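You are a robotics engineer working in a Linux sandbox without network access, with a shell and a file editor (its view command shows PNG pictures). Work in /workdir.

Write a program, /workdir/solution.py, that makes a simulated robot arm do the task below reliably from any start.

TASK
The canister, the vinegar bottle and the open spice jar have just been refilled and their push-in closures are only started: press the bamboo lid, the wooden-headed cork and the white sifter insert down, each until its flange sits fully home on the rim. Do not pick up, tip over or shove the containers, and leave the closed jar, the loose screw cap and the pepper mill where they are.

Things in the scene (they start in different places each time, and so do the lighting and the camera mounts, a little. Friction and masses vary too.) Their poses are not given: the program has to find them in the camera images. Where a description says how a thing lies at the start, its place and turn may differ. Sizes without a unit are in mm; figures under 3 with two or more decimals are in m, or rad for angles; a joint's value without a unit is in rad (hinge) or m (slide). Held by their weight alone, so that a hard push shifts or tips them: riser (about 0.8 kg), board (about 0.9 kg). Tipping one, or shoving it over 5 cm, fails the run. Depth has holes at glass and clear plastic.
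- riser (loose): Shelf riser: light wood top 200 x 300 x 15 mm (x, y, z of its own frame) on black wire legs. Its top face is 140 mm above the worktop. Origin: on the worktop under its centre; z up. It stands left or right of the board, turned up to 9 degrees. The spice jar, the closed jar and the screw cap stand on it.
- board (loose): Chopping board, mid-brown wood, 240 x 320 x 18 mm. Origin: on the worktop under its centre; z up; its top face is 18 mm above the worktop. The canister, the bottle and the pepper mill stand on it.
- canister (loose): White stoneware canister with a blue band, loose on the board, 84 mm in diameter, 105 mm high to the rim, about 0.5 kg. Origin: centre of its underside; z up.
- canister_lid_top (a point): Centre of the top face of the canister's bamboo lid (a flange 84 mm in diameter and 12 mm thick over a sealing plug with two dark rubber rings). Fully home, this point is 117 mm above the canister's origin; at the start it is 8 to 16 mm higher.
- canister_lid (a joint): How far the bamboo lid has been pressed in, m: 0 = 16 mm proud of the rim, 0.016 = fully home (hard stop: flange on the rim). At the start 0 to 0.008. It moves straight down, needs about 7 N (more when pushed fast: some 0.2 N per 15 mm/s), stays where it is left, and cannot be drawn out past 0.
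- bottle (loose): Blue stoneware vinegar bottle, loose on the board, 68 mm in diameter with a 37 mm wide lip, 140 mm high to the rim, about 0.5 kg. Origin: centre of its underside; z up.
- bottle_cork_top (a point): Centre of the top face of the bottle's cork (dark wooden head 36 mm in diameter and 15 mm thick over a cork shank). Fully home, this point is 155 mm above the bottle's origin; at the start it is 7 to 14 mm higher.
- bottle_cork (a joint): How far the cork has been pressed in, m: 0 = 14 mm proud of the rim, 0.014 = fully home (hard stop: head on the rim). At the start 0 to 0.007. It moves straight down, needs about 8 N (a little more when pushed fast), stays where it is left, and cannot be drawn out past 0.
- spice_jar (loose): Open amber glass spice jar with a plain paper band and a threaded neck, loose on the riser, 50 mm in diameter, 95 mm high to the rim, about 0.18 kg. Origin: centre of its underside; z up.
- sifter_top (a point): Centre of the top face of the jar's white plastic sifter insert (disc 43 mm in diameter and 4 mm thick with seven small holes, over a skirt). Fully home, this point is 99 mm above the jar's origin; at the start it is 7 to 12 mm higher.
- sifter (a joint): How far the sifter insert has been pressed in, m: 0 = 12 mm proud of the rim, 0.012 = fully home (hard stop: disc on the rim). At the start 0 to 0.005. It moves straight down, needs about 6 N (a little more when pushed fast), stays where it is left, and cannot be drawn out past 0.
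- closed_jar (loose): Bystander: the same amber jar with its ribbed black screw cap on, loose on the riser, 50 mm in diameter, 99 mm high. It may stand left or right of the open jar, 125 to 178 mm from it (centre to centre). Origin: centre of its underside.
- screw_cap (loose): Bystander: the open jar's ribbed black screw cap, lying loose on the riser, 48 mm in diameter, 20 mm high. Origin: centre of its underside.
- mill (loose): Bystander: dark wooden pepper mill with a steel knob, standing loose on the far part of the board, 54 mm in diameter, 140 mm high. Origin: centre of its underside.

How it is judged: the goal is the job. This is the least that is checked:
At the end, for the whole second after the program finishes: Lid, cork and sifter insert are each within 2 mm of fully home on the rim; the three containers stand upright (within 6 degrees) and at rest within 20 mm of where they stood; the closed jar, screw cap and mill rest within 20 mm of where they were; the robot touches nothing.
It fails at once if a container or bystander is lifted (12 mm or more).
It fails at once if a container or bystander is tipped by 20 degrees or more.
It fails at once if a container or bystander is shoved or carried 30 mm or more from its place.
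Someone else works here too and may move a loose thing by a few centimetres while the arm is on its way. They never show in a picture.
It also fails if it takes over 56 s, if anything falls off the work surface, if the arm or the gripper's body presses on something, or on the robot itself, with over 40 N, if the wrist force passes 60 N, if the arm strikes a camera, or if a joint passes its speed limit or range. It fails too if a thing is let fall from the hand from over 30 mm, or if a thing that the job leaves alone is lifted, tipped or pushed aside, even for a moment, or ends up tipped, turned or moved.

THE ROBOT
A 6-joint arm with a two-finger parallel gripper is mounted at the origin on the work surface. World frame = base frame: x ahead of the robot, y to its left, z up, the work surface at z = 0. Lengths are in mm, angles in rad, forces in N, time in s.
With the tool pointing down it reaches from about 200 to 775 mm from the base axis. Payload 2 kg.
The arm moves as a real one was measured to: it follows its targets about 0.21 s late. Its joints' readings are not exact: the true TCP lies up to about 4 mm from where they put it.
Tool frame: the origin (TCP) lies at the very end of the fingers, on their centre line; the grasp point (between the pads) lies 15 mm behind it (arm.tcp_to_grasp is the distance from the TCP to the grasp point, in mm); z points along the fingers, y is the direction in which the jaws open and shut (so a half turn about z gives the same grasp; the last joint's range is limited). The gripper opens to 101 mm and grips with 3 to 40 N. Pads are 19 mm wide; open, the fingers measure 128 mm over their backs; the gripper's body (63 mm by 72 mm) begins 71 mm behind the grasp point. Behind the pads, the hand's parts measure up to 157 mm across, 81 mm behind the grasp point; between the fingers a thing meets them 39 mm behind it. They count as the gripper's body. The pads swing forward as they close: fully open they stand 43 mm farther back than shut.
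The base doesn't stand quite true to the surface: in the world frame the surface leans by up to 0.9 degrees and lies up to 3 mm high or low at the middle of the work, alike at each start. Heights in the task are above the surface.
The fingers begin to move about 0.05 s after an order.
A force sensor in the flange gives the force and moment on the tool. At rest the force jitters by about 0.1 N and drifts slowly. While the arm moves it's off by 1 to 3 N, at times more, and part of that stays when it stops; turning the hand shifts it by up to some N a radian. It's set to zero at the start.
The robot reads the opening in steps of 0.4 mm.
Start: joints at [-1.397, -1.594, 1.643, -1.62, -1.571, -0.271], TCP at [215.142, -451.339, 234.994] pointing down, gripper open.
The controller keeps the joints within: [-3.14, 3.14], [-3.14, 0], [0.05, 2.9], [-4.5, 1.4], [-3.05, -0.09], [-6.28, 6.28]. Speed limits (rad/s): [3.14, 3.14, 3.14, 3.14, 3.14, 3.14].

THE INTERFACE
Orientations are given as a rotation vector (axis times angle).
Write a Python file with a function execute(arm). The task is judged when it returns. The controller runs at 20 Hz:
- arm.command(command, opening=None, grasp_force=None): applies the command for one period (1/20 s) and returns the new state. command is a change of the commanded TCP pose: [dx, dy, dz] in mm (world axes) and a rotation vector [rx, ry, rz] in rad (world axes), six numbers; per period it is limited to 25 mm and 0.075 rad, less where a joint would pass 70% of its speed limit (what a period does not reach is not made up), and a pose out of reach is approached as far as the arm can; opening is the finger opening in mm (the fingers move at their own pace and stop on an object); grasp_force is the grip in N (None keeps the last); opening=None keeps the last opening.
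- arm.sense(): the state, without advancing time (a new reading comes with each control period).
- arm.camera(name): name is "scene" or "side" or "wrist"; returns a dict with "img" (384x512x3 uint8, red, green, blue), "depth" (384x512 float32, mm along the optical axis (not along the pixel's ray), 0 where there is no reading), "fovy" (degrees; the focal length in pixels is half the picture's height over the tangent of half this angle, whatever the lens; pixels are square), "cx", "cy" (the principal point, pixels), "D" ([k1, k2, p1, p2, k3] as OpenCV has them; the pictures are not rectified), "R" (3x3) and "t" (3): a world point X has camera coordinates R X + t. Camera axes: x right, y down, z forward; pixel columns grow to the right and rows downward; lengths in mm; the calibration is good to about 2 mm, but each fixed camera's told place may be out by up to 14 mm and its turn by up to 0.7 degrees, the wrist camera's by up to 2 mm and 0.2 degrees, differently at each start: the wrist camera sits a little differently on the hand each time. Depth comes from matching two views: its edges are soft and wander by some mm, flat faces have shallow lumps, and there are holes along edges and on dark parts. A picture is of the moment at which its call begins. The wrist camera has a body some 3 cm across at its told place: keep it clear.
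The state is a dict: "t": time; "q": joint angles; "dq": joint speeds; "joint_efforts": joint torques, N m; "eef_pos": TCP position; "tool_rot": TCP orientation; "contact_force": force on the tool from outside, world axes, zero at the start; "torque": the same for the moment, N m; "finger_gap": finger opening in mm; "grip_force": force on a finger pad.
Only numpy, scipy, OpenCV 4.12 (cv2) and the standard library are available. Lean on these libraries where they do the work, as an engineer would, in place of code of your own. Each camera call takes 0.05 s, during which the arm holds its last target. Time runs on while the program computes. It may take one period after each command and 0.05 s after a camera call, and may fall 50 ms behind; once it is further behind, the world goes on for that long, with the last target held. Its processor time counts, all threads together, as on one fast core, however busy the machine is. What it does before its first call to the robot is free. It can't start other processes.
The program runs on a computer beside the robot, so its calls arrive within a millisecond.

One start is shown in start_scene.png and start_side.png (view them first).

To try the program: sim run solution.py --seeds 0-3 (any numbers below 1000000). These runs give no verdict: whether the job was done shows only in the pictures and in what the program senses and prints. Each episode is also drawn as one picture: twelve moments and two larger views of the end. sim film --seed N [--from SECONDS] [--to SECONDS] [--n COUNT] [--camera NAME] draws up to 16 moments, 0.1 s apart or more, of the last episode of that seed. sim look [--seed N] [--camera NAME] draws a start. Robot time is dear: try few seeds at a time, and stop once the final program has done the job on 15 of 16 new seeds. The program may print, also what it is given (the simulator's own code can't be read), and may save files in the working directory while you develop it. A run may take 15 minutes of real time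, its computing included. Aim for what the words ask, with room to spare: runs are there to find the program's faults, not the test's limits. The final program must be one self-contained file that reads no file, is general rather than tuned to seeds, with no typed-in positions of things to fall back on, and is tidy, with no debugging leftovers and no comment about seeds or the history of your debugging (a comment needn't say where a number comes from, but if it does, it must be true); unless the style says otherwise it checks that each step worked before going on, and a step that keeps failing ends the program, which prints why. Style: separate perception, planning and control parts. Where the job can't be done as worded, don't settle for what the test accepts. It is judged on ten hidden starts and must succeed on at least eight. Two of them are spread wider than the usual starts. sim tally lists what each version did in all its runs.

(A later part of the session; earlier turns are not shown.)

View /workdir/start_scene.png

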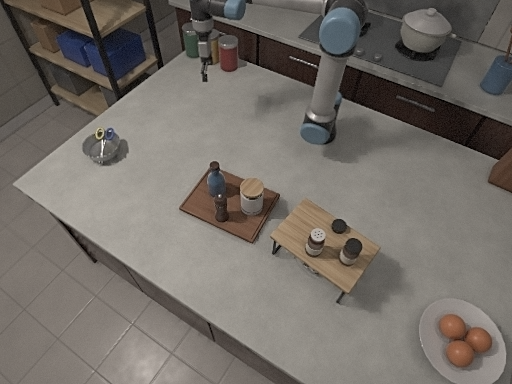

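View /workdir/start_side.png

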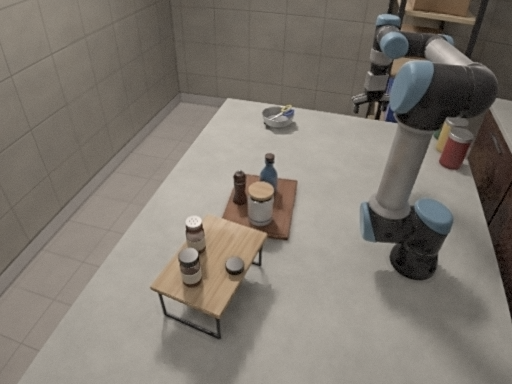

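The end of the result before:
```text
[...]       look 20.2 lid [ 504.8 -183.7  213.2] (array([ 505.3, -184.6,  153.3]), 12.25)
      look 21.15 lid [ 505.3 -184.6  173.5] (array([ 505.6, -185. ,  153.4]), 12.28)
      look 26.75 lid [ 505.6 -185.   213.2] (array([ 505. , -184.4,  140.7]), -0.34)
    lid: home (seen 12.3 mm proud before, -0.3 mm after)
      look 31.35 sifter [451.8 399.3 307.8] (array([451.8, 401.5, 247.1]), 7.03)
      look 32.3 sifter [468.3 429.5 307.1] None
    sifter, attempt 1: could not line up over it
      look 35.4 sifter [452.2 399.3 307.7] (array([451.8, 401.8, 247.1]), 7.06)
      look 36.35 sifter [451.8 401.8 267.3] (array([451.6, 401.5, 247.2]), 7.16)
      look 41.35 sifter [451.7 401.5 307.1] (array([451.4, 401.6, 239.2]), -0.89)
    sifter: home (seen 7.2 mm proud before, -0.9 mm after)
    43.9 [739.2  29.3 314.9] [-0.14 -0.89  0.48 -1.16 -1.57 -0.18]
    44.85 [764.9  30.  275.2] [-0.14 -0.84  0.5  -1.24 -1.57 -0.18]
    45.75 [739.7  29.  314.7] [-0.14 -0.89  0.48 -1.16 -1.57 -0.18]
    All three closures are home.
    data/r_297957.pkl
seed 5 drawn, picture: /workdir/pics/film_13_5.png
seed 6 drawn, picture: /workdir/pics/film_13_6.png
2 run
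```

```bash
cd /workdir; sed -n '45,60p;175,420p' solution.py; awk 'length>100' solution.py; sim run solution.py --seeds 100-107
```

```text
    Closure("lid", BOARD, radius=42.0, home=117.0, stroke=16.0),
    Closure("cork", BOARD, radius=18.0, home=155.0, stroke=14.0),
    Closure("sifter", RISER, radius=21.5, home=99.0, stroke=12.0, white=True),
)


# ------------------------------------------------------------------ perception

WORK_X, WORK_Y = (150, 950), (-750, 750)    # the part of the worktop that is searched
CELL = 10                                   # of the top-down map of the supports
HEIGHT_SLACK = 5.0                          # around the heights a closure can have
RADIUS_SLACK = 3.5
EDGE_LOSS = 2.0                             # depth holes eat about this far into a face's rim
WHITE = 0.8                                 # least brightness of a white face
FOLLOW_RANGE = 60.0                         # under half the distance between the two jars

    proud = view.height - closure.support.height - closure.home
    band = ((proud > -HEIGHT_SLACK) & (proud < closure.stroke + HEIGHT_SLACK)).astype(np.uint8)
    band = cv2.morphologyEx(cv2.medianBlur(band, 3), cv2.MORPH_OPEN, np.ones((5, 5), np.uint8))
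    _, labels, stats, _ = cv2.connectedComponentsWithStats(band, connectivity=4)
    large = np.flatnonzero(stats[1:, cv2.CC_STAT_AREA] > 150) + 1
    discs = [measure_disc(view, (labels == i) & np.isfinite(proud), closure) for i in large]
    return [disc for disc in discs if disc is not None]


def identify(view, closure):
    """The closure's sighting, or None. Brightness tells the sifter from the black cap."""
    discs = [d for d in find_discs(view, closure) if d.brightness > WHITE or not closure.white]
    return max(discs, key=lambda d: d.brightness, default=None)


def follow(view, closure, last):
    """The closure's sighting near the last one, or None. The hand's shadow does no harm here."""
    def distance(disc):
        return np.linalg.norm(disc.top[:2] - last.top[:2])

    discs = [d for d in find_discs(view, closure) if distance(d) < FOLLOW_RANGE]
    return min(discs, key=distance, default=None)


# ------------------------------------------------------------------ planning

TRAVEL_Z = 310.0        # clears the tallest things, the jars on the riser
SURVEY_Z = 380.0
REACH_Z, REACH = (280.0, 315.0, 380.0), (775.0, 740.0, 680.0)   # usable reach by height
DIRECT_MOVE = 40.0      # longer sideways moves are made at travel height
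LOOK_GAP = 60.0         # fingertips over a closure: the camera sees past them to its face
READY_GAP = 20.0        # fingertips over a closure: the last look, and the start of the press


def tool_down(xy):
    """Fingers straight down, the wrist camera on the side away from the base."""
    return Rotation.from_euler("xz", [np.pi, np.arctan2(xy[1], xy[0])])


def within_reach(xy, z):
    """The point, drawn in towards the base if the arm would be stretched out there."""
    return np.array([*xy * min(1.0, np.interp(z, REACH_Z, REACH) / np.linalg.norm(xy)), z])


def work_order(places):
    """The closures from right to left by support, the tallest on each support first."""
    return sorted(CLOSURES, key=lambda c: (places[c.support][1], -c.home))


def survey_points(place):
    """Viewpoints over a support: its middle first, then around that."""
    outward = place / np.linalg.norm(place)
    across = np.array([-outward[1], outward[0]])
    for out, side in ((0, 0), (-70, 0), (0, 90), (70, 0), (0, -90)):
        yield within_reach(place + out * outward + side * across, SURVEY_Z)


def above(sighting, gap):
    return within_reach(sighting.top[:2], sighting.top[2] + gap)


def route(start, goal):
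    """Waypoints to the goal that keep the fingertips over everything on the way."""
    if np.linalg.norm(goal[:2] - start[:2]) < DIRECT_MOVE:
        return [goal]
    low_ends = [end for end in (start, goal) if end[2] < TRAVEL_Z - 10]
    return [within_reach(end[:2], TRAVEL_Z) for end in low_ends] + [goal]


# ------------------------------------------------------------------ control

PERIOD = 0.05
SPEED, TURN_RATE, ACCELERATION = 350.0, 1.0, 1200.0     # peaks in free moves
OPEN, SHUT, GRIP = 101.0, 0.0, 20.0
BUMP_FORCE = 10.0       # ends a free move
STOP_FORCE = 13.0       # well over what any closure needs to slide
# Downward speed by force: brisk while sliding, then easing gently to rest at 16 N.
PRESS_FORCES, PRESS_SPEEDS = (0.0, 8.0, 12.0, 16.0, 32.0), (12.0, 6.5, 1.5, 0.0, -4.0)
SIDE_GAIN = 0.4         # mm/s per N with which the pressing hand gives way sideways
SIDE_FORCE = 8.0        # ends a press: the fingertips are not square on the closure
OVERSHOOT = 7.0         # past the expected stop: the fingertips have missed


class Controller:
    """Guarded moves and the force-controlled press."""

    def __init__(self, arm):
        self.arm = arm
        self.state = arm.sense()
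        self.opening = OPEN
        self._adopt_pose()

    @property
    def position(self):
        return np.array(self.state["eef_pos"])

    @property
    def force(self):
        return np.array(self.state["contact_force"])

    def _adopt_pose(self):
        """At rest and touching nothing, the arm stands at its commanded pose."""
        self.target = self.position
        self.target_turn = Rotation.from_rotvec(self.state["tool_rot"])

    def _step(self, shift=(0.0, 0.0, 0.0), turn=(0.0, 0.0, 0.0)):
        self.state = self.arm.command([*shift, *turn], opening=self.opening, grasp_force=GRIP)
        self.target = self.target + shift
        self.target_turn = Rotation.from_rotvec(turn) * self.target_turn

    def _glide(self, goal, guarded=True):
        """Send a smooth straight move of the commanded pose."""
        shift = goal - self.target
        turn = (tool_down(goal) * self.target_turn.inv()).as_rotvec()
        length = np.linalg.norm(shift)
        duration = np.pi * max(length / SPEED / 2, np.linalg.norm(turn) / TURN_RATE / 2,
                               np.sqrt(length / ACCELERATION / 2))
        progress = (1 - np.cos(np.linspace(0, np.pi, int(duration / PERIOD) + 2))) / 2
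        resting = self.force
        for share in np.diff(progress):
            self._step(share * shift, share * turn)
            if guarded:
                self._guard(resting)

    def _guard(self, resting):
        if np.linalg.norm(self.force - resting) > BUMP_FORCE:
            self._glide(self.position + [0.0, 0.0, 10.0], guarded=False)
            raise StepFailed("the hand met something on its way")

    def _settle(self):
        """Wait for the lagging arm and the fingers to come to rest."""
        resting = self.force
        for waited in range(40):
            before = self.position
            self._step()
            self._guard(resting)
            if (waited >= 3 and np.linalg.norm(self.position - before) < 0.25
                    and abs(self.state["finger_gap"] - self.opening) < 3):
                return
        raise StepFailed("the arm or the fingers did not come to rest")

    def move(self, goal, opening=SHUT):
        self.opening = opening
        for _ in range(3):
            for waypoint in route(self.target, goal):
                self._glide(waypoint)
            self._settle()
            if np.linalg.norm(self.position - goal) < 1.5:
                return
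            self._adopt_pose()
        raise StepFailed(f"the arm did not reach {goal.round()}")

    def withdraw(self):
        """Go up to travel height, if below it."""
        if self.target[2] < TRAVEL_Z:
            self._glide(within_reach(self.target[:2], TRAVEL_Z), guarded=False)
            self._settle()

    def press(self, stop_z):
        """Push down to the hard stop expected near stop_z, then let go."""
        start_z, readings = self.target[2], []
        for _ in range(4):
            self._step()
            readings.append(self.force)
        zero = np.mean(readings, axis=0)
        loaded = []
        try:
            for _ in range(int(9.0 / PERIOD)):
                force, z = self.force - zero, self.position[2]
                if np.linalg.norm(force[:2]) > SIDE_FORCE:
                    raise StepFailed("the press pushed sideways")
                if z < stop_z - OVERSHOOT:
                    raise StepFailed("the press met no hard stop")
                loaded = loaded + [z] if force[2] > STOP_FORCE else []
                if len(loaded) >= 8 and loaded[-8] - z < 0.25:
                    return
                give = SIDE_GAIN * force[:2] if force[2] > 3 else (0.0, 0.0)
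                speed = np.interp(force[2], PRESS_FORCES, PRESS_SPEEDS)
                self._step(PERIOD * np.array([*give, -speed]))
            raise StepFailed("the press did not come to a stop")
        finally:
            self._glide(np.array([*self.target[:2], start_z]), guarded=False)


# ------------------------------------------------------------------ the job

ATTEMPTS = 3
LAST_START = 45.0       # no attempt begins later than this
AIM_TOLERANCE = 3.0
MOVED = 12.0            # a closure this far from its last sighting is looked at afresh
HOME_TOLERANCE = 2.0    # for the camera's check; it is the hard stop that sets the depth


class Job:
    def __init__(self, arm):
        self.arm = arm
        self.control = Controller(arm)
        self.places = {}        # support -> (x, y)
        self.seen = {}          # closure -> its latest sighting

    def locate_supports(self):
        views = [View(self.arm.camera(name)) for name in ("scene", "side")]
        self.places = {support: find_support(views, support) for support in (BOARD, RISER)}

    def survey(self, closure):
        """Look down on the closure's support until the closure is seen."""
        for viewpoint in survey_points(self.places[closure.support]):
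            if self.arm.sense()["t"] > LAST_START:
                break
            self.control.move(viewpoint, OPEN)
            view = View(self.arm.camera("wrist"))
            for other in CLOSURES:
                if other.support == closure.support:
                    self.seen[other] = identify(view, other)
            if self.seen[closure] is not None:
                return
        raise StepFailed(f"not found on the {closure.support.name}")

    def look(self, closure):
        """Renew the closure's sighting from where the hand is; None if it does not show."""
        for _ in range(2):
            sighting = follow(View(self.arm.camera("wrist")), closure, self.seen[closure])
            if sighting is not None:
                self.seen[closure] = sighting
                return sighting
        return None

    def line_up(self, closure):
        """Come down to just over the closure, following it if it has been moved."""
        gap = LOOK_GAP
        for _ in range(6):
            aim = self.seen[closure]
            self.control.move(above(aim, gap))
            sighting = self.look(closure)
            if sighting is None:
                if gap == LOOK_GAP:
                    break
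                gap = LOOK_GAP
                continue
            offset = np.linalg.norm(sighting.top[:2] - self.control.position[:2])
            if gap == READY_GAP and offset < AIM_TOLERANCE:
                return sighting
            moved = np.linalg.norm(sighting.top[:2] - aim.top[:2]) > MOVED
            gap = LOOK_GAP if moved else READY_GAP
        self.seen[closure] = None
        raise StepFailed("could not line up over it")
seed 100: ran (32.7 s)
  peaks (forces smoothed over 0.04 s; joint_speed as a share of its limit): {'wrist_N': 21.48, 'joint_speed': 0.22}
  printed:
    cork: home (seen 8.1 mm proud before, -0.8 mm after)
    lid: home (seen 16.0 mm proud before, -0.3 mm after)
    sifter: home (seen 11.8 mm proud before, -0.9 mm after)
    All three closures are home.
seed 101: ran (31.85 s)
  peaks (forces smoothed over 0.04 s; joint_speed as a share of its limit): {'wrist_N': 23.6, 'joint_speed': 0.21}
  printed:
    sifter: home (seen 9.0 mm proud before, -1.2 mm after)
    cork: home (seen 10.0 mm proud before, -1.1 mm after)
    lid: home (seen 12.5 mm proud before, -0.7 mm after)
    All three closures are home.
seed 102: ran (33.7 s)
  peaks (forces smoothed over 0.04 s; joint_speed as a share of its limit): {'wrist_N': 21.64, 'joint_speed': 0.27}
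  printed:
    cork: home (seen 11.9 mm proud before, -0.5 mm after)
    lid: home (seen 15.6 mm proud before, -0.1 mm after)
    sifter: home (seen 8.1 mm proud before, -0.7 mm after)
    All three closures are home.
seed 103: ran (32.35 s)
  peaks (forces smoothed over 0.04 s; joint_speed as a share of its limit): {'wrist_N': 19.94, 'joint_speed': 0.22}
  printed:
    sifter: home (seen 11.3 mm proud before, -0.9 mm after)
    cork: home (seen 12.3 mm proud before, -0.6 mm after)
    lid: home (seen 11.0 mm proud before, -0.3 mm after)
    All three closures are home.
seed 104: ran (31.9 s)
  peaks (forces smoothed over 0.04 s; joint_speed as a share of its limit): {'wrist_N': 24.1, 'joint_speed': 0.23}
  printed:
    cork: home (seen 10.3 mm proud before, -0.9 mm after)
    lid: home (seen 10.2 mm proud before, -0.4 mm after)
    sifter: home (seen 9.2 mm proud before, -1.0 mm after)
    All three closures are home.
seed 105: ran (31.2 s)
  peaks (forces smoothed over 0.04 s; joint_speed as a share of its limit): {'wrist_N': 22.81, 'joint_speed': 0.24}
  printed:
    cork: home (seen 10.1 mm proud before, -0.1 mm after)
    lid: home (seen 11.4 mm proud before, 0.3 mm after)
    sifter: home (seen 10.8 mm proud before, -0.4 mm after)
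    All three closures are home.
seed 106: ran (30.35 s)
  peaks (forces smoothed over 0.04 s; joint_speed as a share of its limit): {'wrist_N': 21.59, 'joint_speed': 0.22}
  printed:
    sifter: home (seen 7.7 mm proud before, -0.7 mm after)
    cork: home (seen 7.8 mm proud before, -0.5 mm after)
    lid: home (seen 8.2 mm proud before, -0.1 mm after)
    All three closures are home.
seed 107: ran (31.6 s)
  peaks (forces smoothed over 0.04 s; joint_speed as a share of its limit): {'wrist_N': 21.23, 'joint_speed': 0.24}
  printed:
    cork: home (seen 9.3 mm proud before, -1.1 mm after)
    lid: home (seen 12.9 mm proud before, -0.6 mm after)
    sifter: home (seen 6.7 mm proud before, -1.2 mm after)
    All three closures are home.
seed 100 drawn, picture: /workdir/pics/film_21_100.png
seed 101 drawn, picture: /workdir/pics/film_21_101.png
seed 102 drawn, picture: /workdir/pics/film_21_102.png
seed 103 drawn, picture: /workdir/pics/film_21_103.png
seed 104 drawn, picture: /workdir/pics/film_21_104.png
seed 105 drawn, picture: /workdir/pics/film_21_105.png
seed 106 drawn, picture: /workdir/pics/film_21_106.png
seed 107 drawn, picture: /workdir/pics/film_21_107.png
8 run
```

```bash
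cd /workdir; sim run solution.py --seeds 108-115 | grep -v drawn; sim tally; python3 - <<'E'
import cv2,glob,numpy as np
for k,rng in enumerate((range(100,108),range(108,116))):
    rows=[]
    for s in rng:
        im=cv2.imread(glob.glob(f'pics/film_*_{s}.png')[0])
        a=cv2.resize(im[70:200,70:250],None,fx=2,fy=2); b=cv2.resize(im[520:650,970:1150],None,fx=2,fy=2)
        c=cv2.resize(im[675:,600:],(347,260)); r=np.hstack([a,b,c]); cv2.putText(r,str(s),(5,20),0,.7,(0,255,255),2); rows.append(r)
    cv2.imwrite(f'm{k}.png',np.hstack([np.vstack(rows[:4]),np.vstack(rows[4:])]))
E
```

View /workdir/m0.png

View /workdir/m1.png

```text
seed 108: ran (31.2 s)
  peaks (forces smoothed over 0.04 s; joint_speed as a share of its limit): {'wrist_N': 23.54, 'joint_speed': 0.22}
  printed:
    cork: home (seen 12.0 mm proud before, -0.1 mm after)
    lid: home (seen 14.7 mm proud before, 0.3 mm after)
    sifter: home (seen 7.8 mm proud before, -0.4 mm after)
    All three closures are home.
seed 109: ran (32.5 s)
  peaks (forces smoothed over 0.04 s; joint_speed as a share of its limit): {'wrist_N': 20.12, 'joint_speed': 0.27}
  printed:
    sifter: home (seen 12.0 mm proud before, -0.5 mm after)
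    cork: home (seen 10.9 mm proud before, -0.1 mm after)
    lid: home (seen 14.3 mm proud before, 0.2 mm after)
    All three closures are home.
seed 110: ran (31.4 s)
  peaks (forces smoothed over 0.04 s; joint_speed as a share of its limit): {'wrist_N': 19.71, 'joint_speed': 0.29}
  printed:
    sifter: home (seen 10.7 mm proud before, -0.3 mm after)
    cork: home (seen 11.6 mm proud before, -0.0 mm after)
    lid: home (seen 14.0 mm proud before, 0.3 mm after)
    All three closures are home.
seed 111: ran (33.5 s)
  peaks (forces smoothed over 0.04 s; joint_speed as a share of its limit): {'wrist_N': 21.92, 'joint_speed': 0.23}
  printed:
    cork: home (seen 12.9 mm proud before, -0.3 mm after)
    lid: home (seen 15.6 mm proud before, -0.0 mm after)
    sifter: home (seen 11.7 mm proud before, -0.7 mm after)
    All three closures are home.
seed 112: ran (32.6 s)
  peaks (forces smoothed over 0.04 s; joint_speed as a share of its limit): {'wrist_N': 22.05, 'joint_speed': 0.22}
  printed:
    cork: home (seen 12.1 mm proud before, -0.6 mm after)
    lid: home (seen 10.3 mm proud before, -0.2 mm after)
    sifter: home (seen 11.5 mm proud before, -0.9 mm after)
    All three closures are home.
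seed 113: ran (33.3 s)
  peaks (forces smoothed over 0.04 s; joint_speed as a share of its limit): {'wrist_N': 22.35, 'joint_speed': 0.25}
  printed:
    cork: home (seen 7.3 mm proud before, -0.2 mm after)
    lid: home (seen 13.3 mm proud before, 0.1 mm after)
    sifter: home (seen 8.2 mm proud before, -0.5 mm after)
    All three closures are home.
seed 114: ran (32.15 s)
  peaks (forces smoothed over 0.04 s; joint_speed as a share of its limit): {'wrist_N': 23.95, 'joint_speed': 0.21}
  printed:
    sifter: home (seen 11.7 mm proud before, -1.0 mm after)
    cork: home (seen 10.4 mm proud before, -0.8 mm after)
    lid: home (seen 15.1 mm proud before, -0.3 mm after)
    All three closures are home.
seed 115: ran (31.3 s)
  peaks (forces smoothed over 0.04 s; joint_speed as a share of its limit): {'wrist_N': 23.01, 'joint_speed': 0.22}
  printed:
    sifter: home (seen 10.1 mm proud before, -1.2 mm after)
    cork: home (seen 12.8 mm proud before, -1.3 mm after)
    lid: home (seen 12.7 mm proud before, -0.8 mm after)
    All three closures are home.
8 run
version 1, grab.py: 2 runs, on seeds 0-1; peak wrist force 0 N, highest fall 0 mm, largest shift of a thing to be left alone 0 mm
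version 2, grab2.py: 3 runs, on seeds 2-4; peak wrist force 1 N, highest fall 0 mm, largest shift of a thing to be left alone 0 mm
version 3, dbg.py: 2 runs, on seeds 0-1; peak wrist force 24 N, highest fall 0 mm, largest shift of a thing to be left alone 1 mm
version 4, dbg.py: 4 runs, on seeds 0-3; peak wrist force 23 N, highest fall 0 mm, largest shift of a thing to be left alone 0 mm
version 5, inj.py: 2 runs, on seeds 5-6; peak wrist force 22 N, highest fall 0 mm, largest shift of a thing to be left alone 0 mm
version 6, solution.py as it stands: 16 runs, on seeds 100-115; peak wrist force 24 N, highest fall 0 mm, largest shift of a thing to be left alone 0 mm
```

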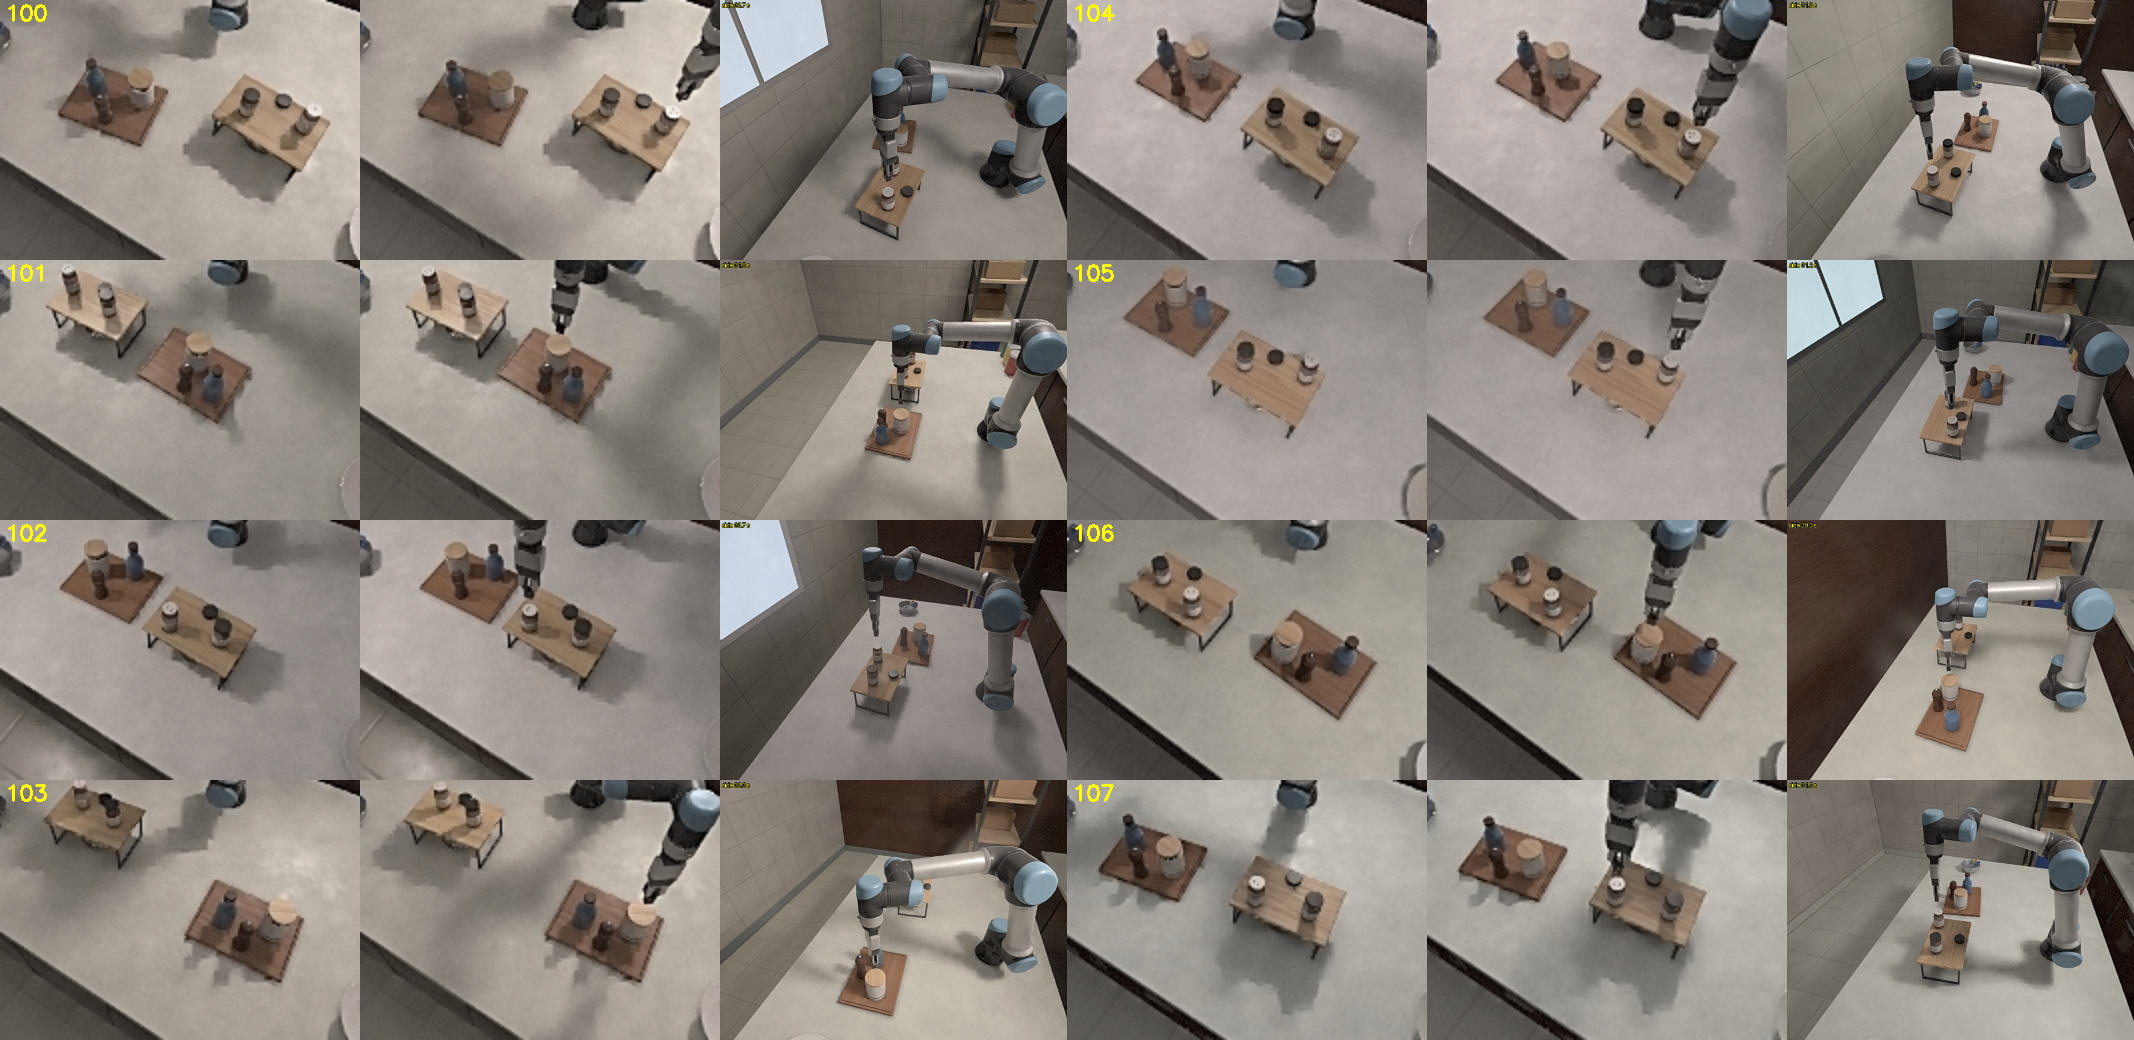

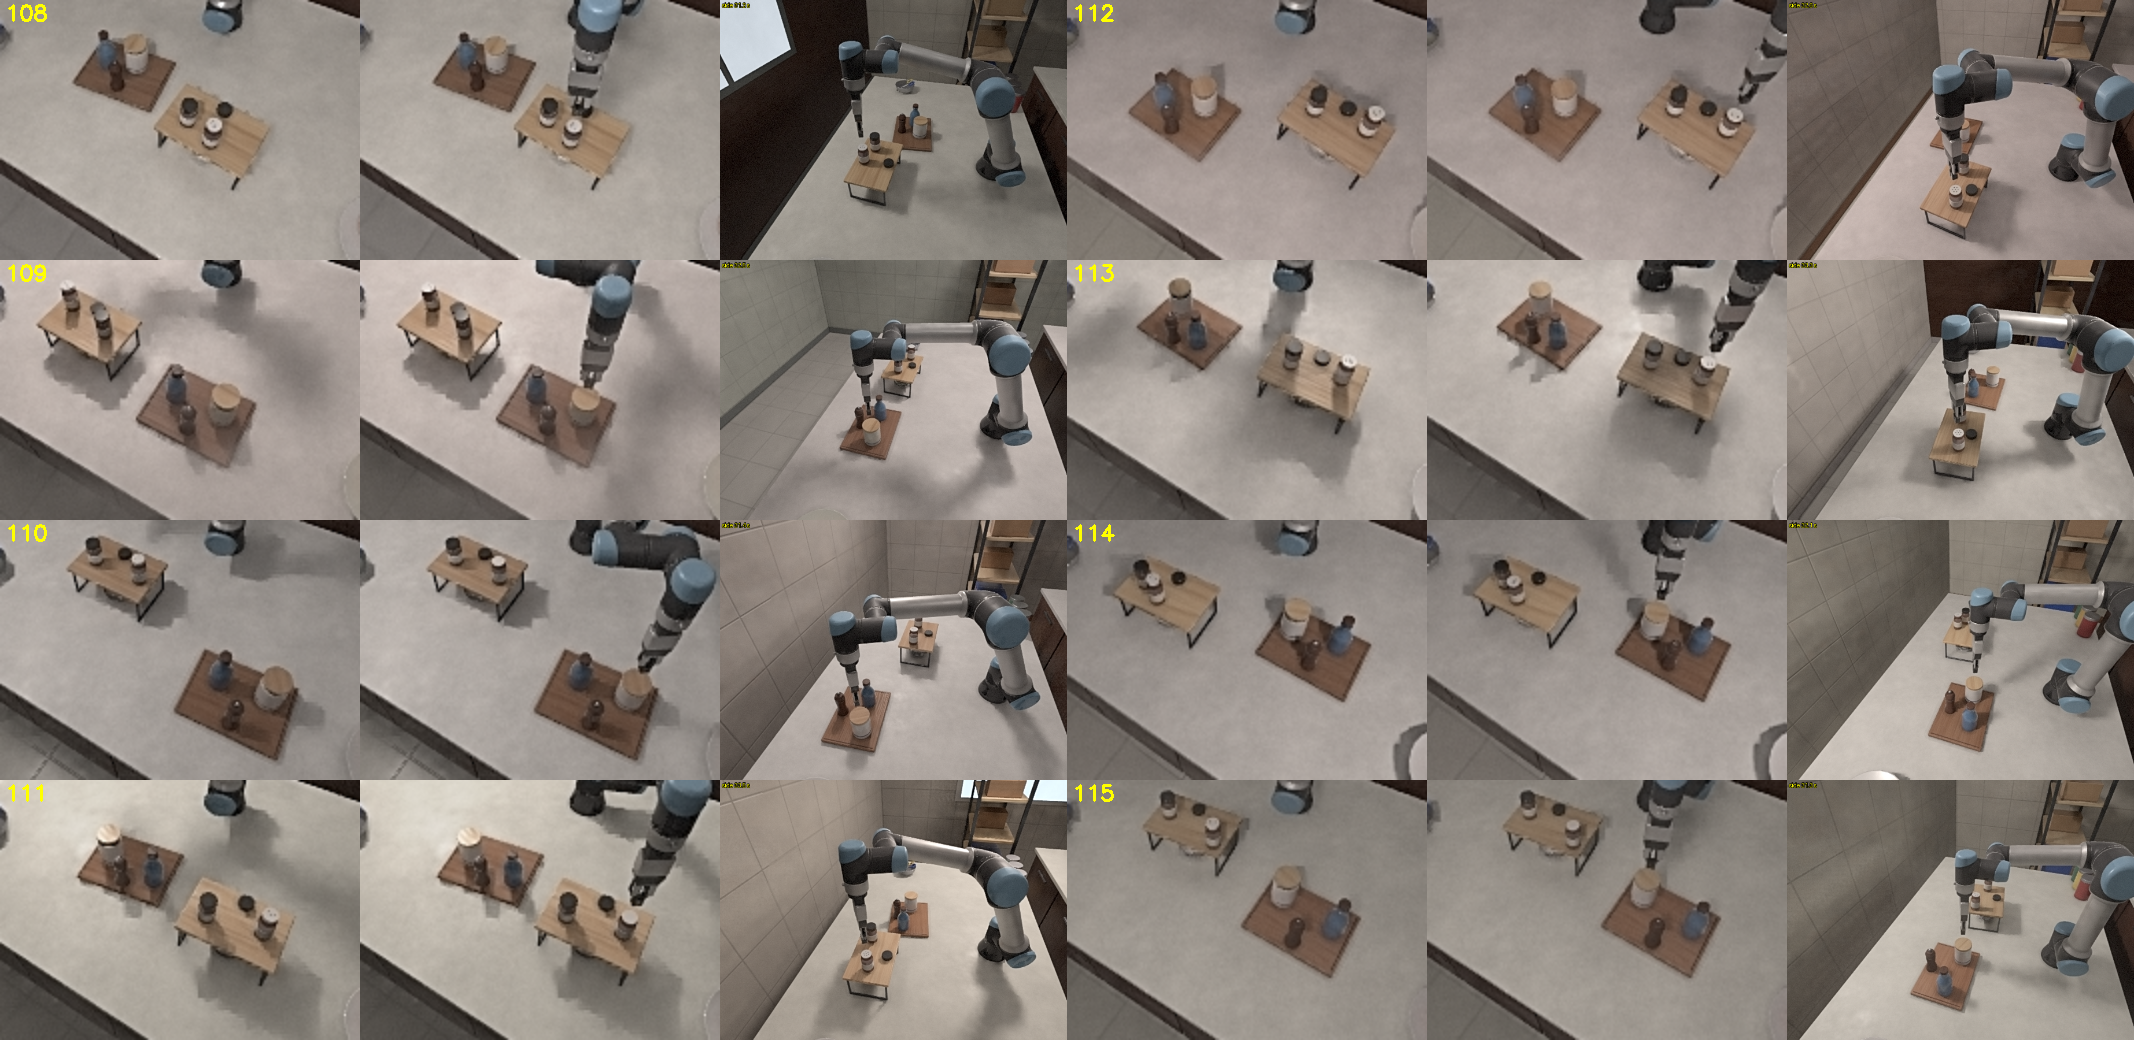

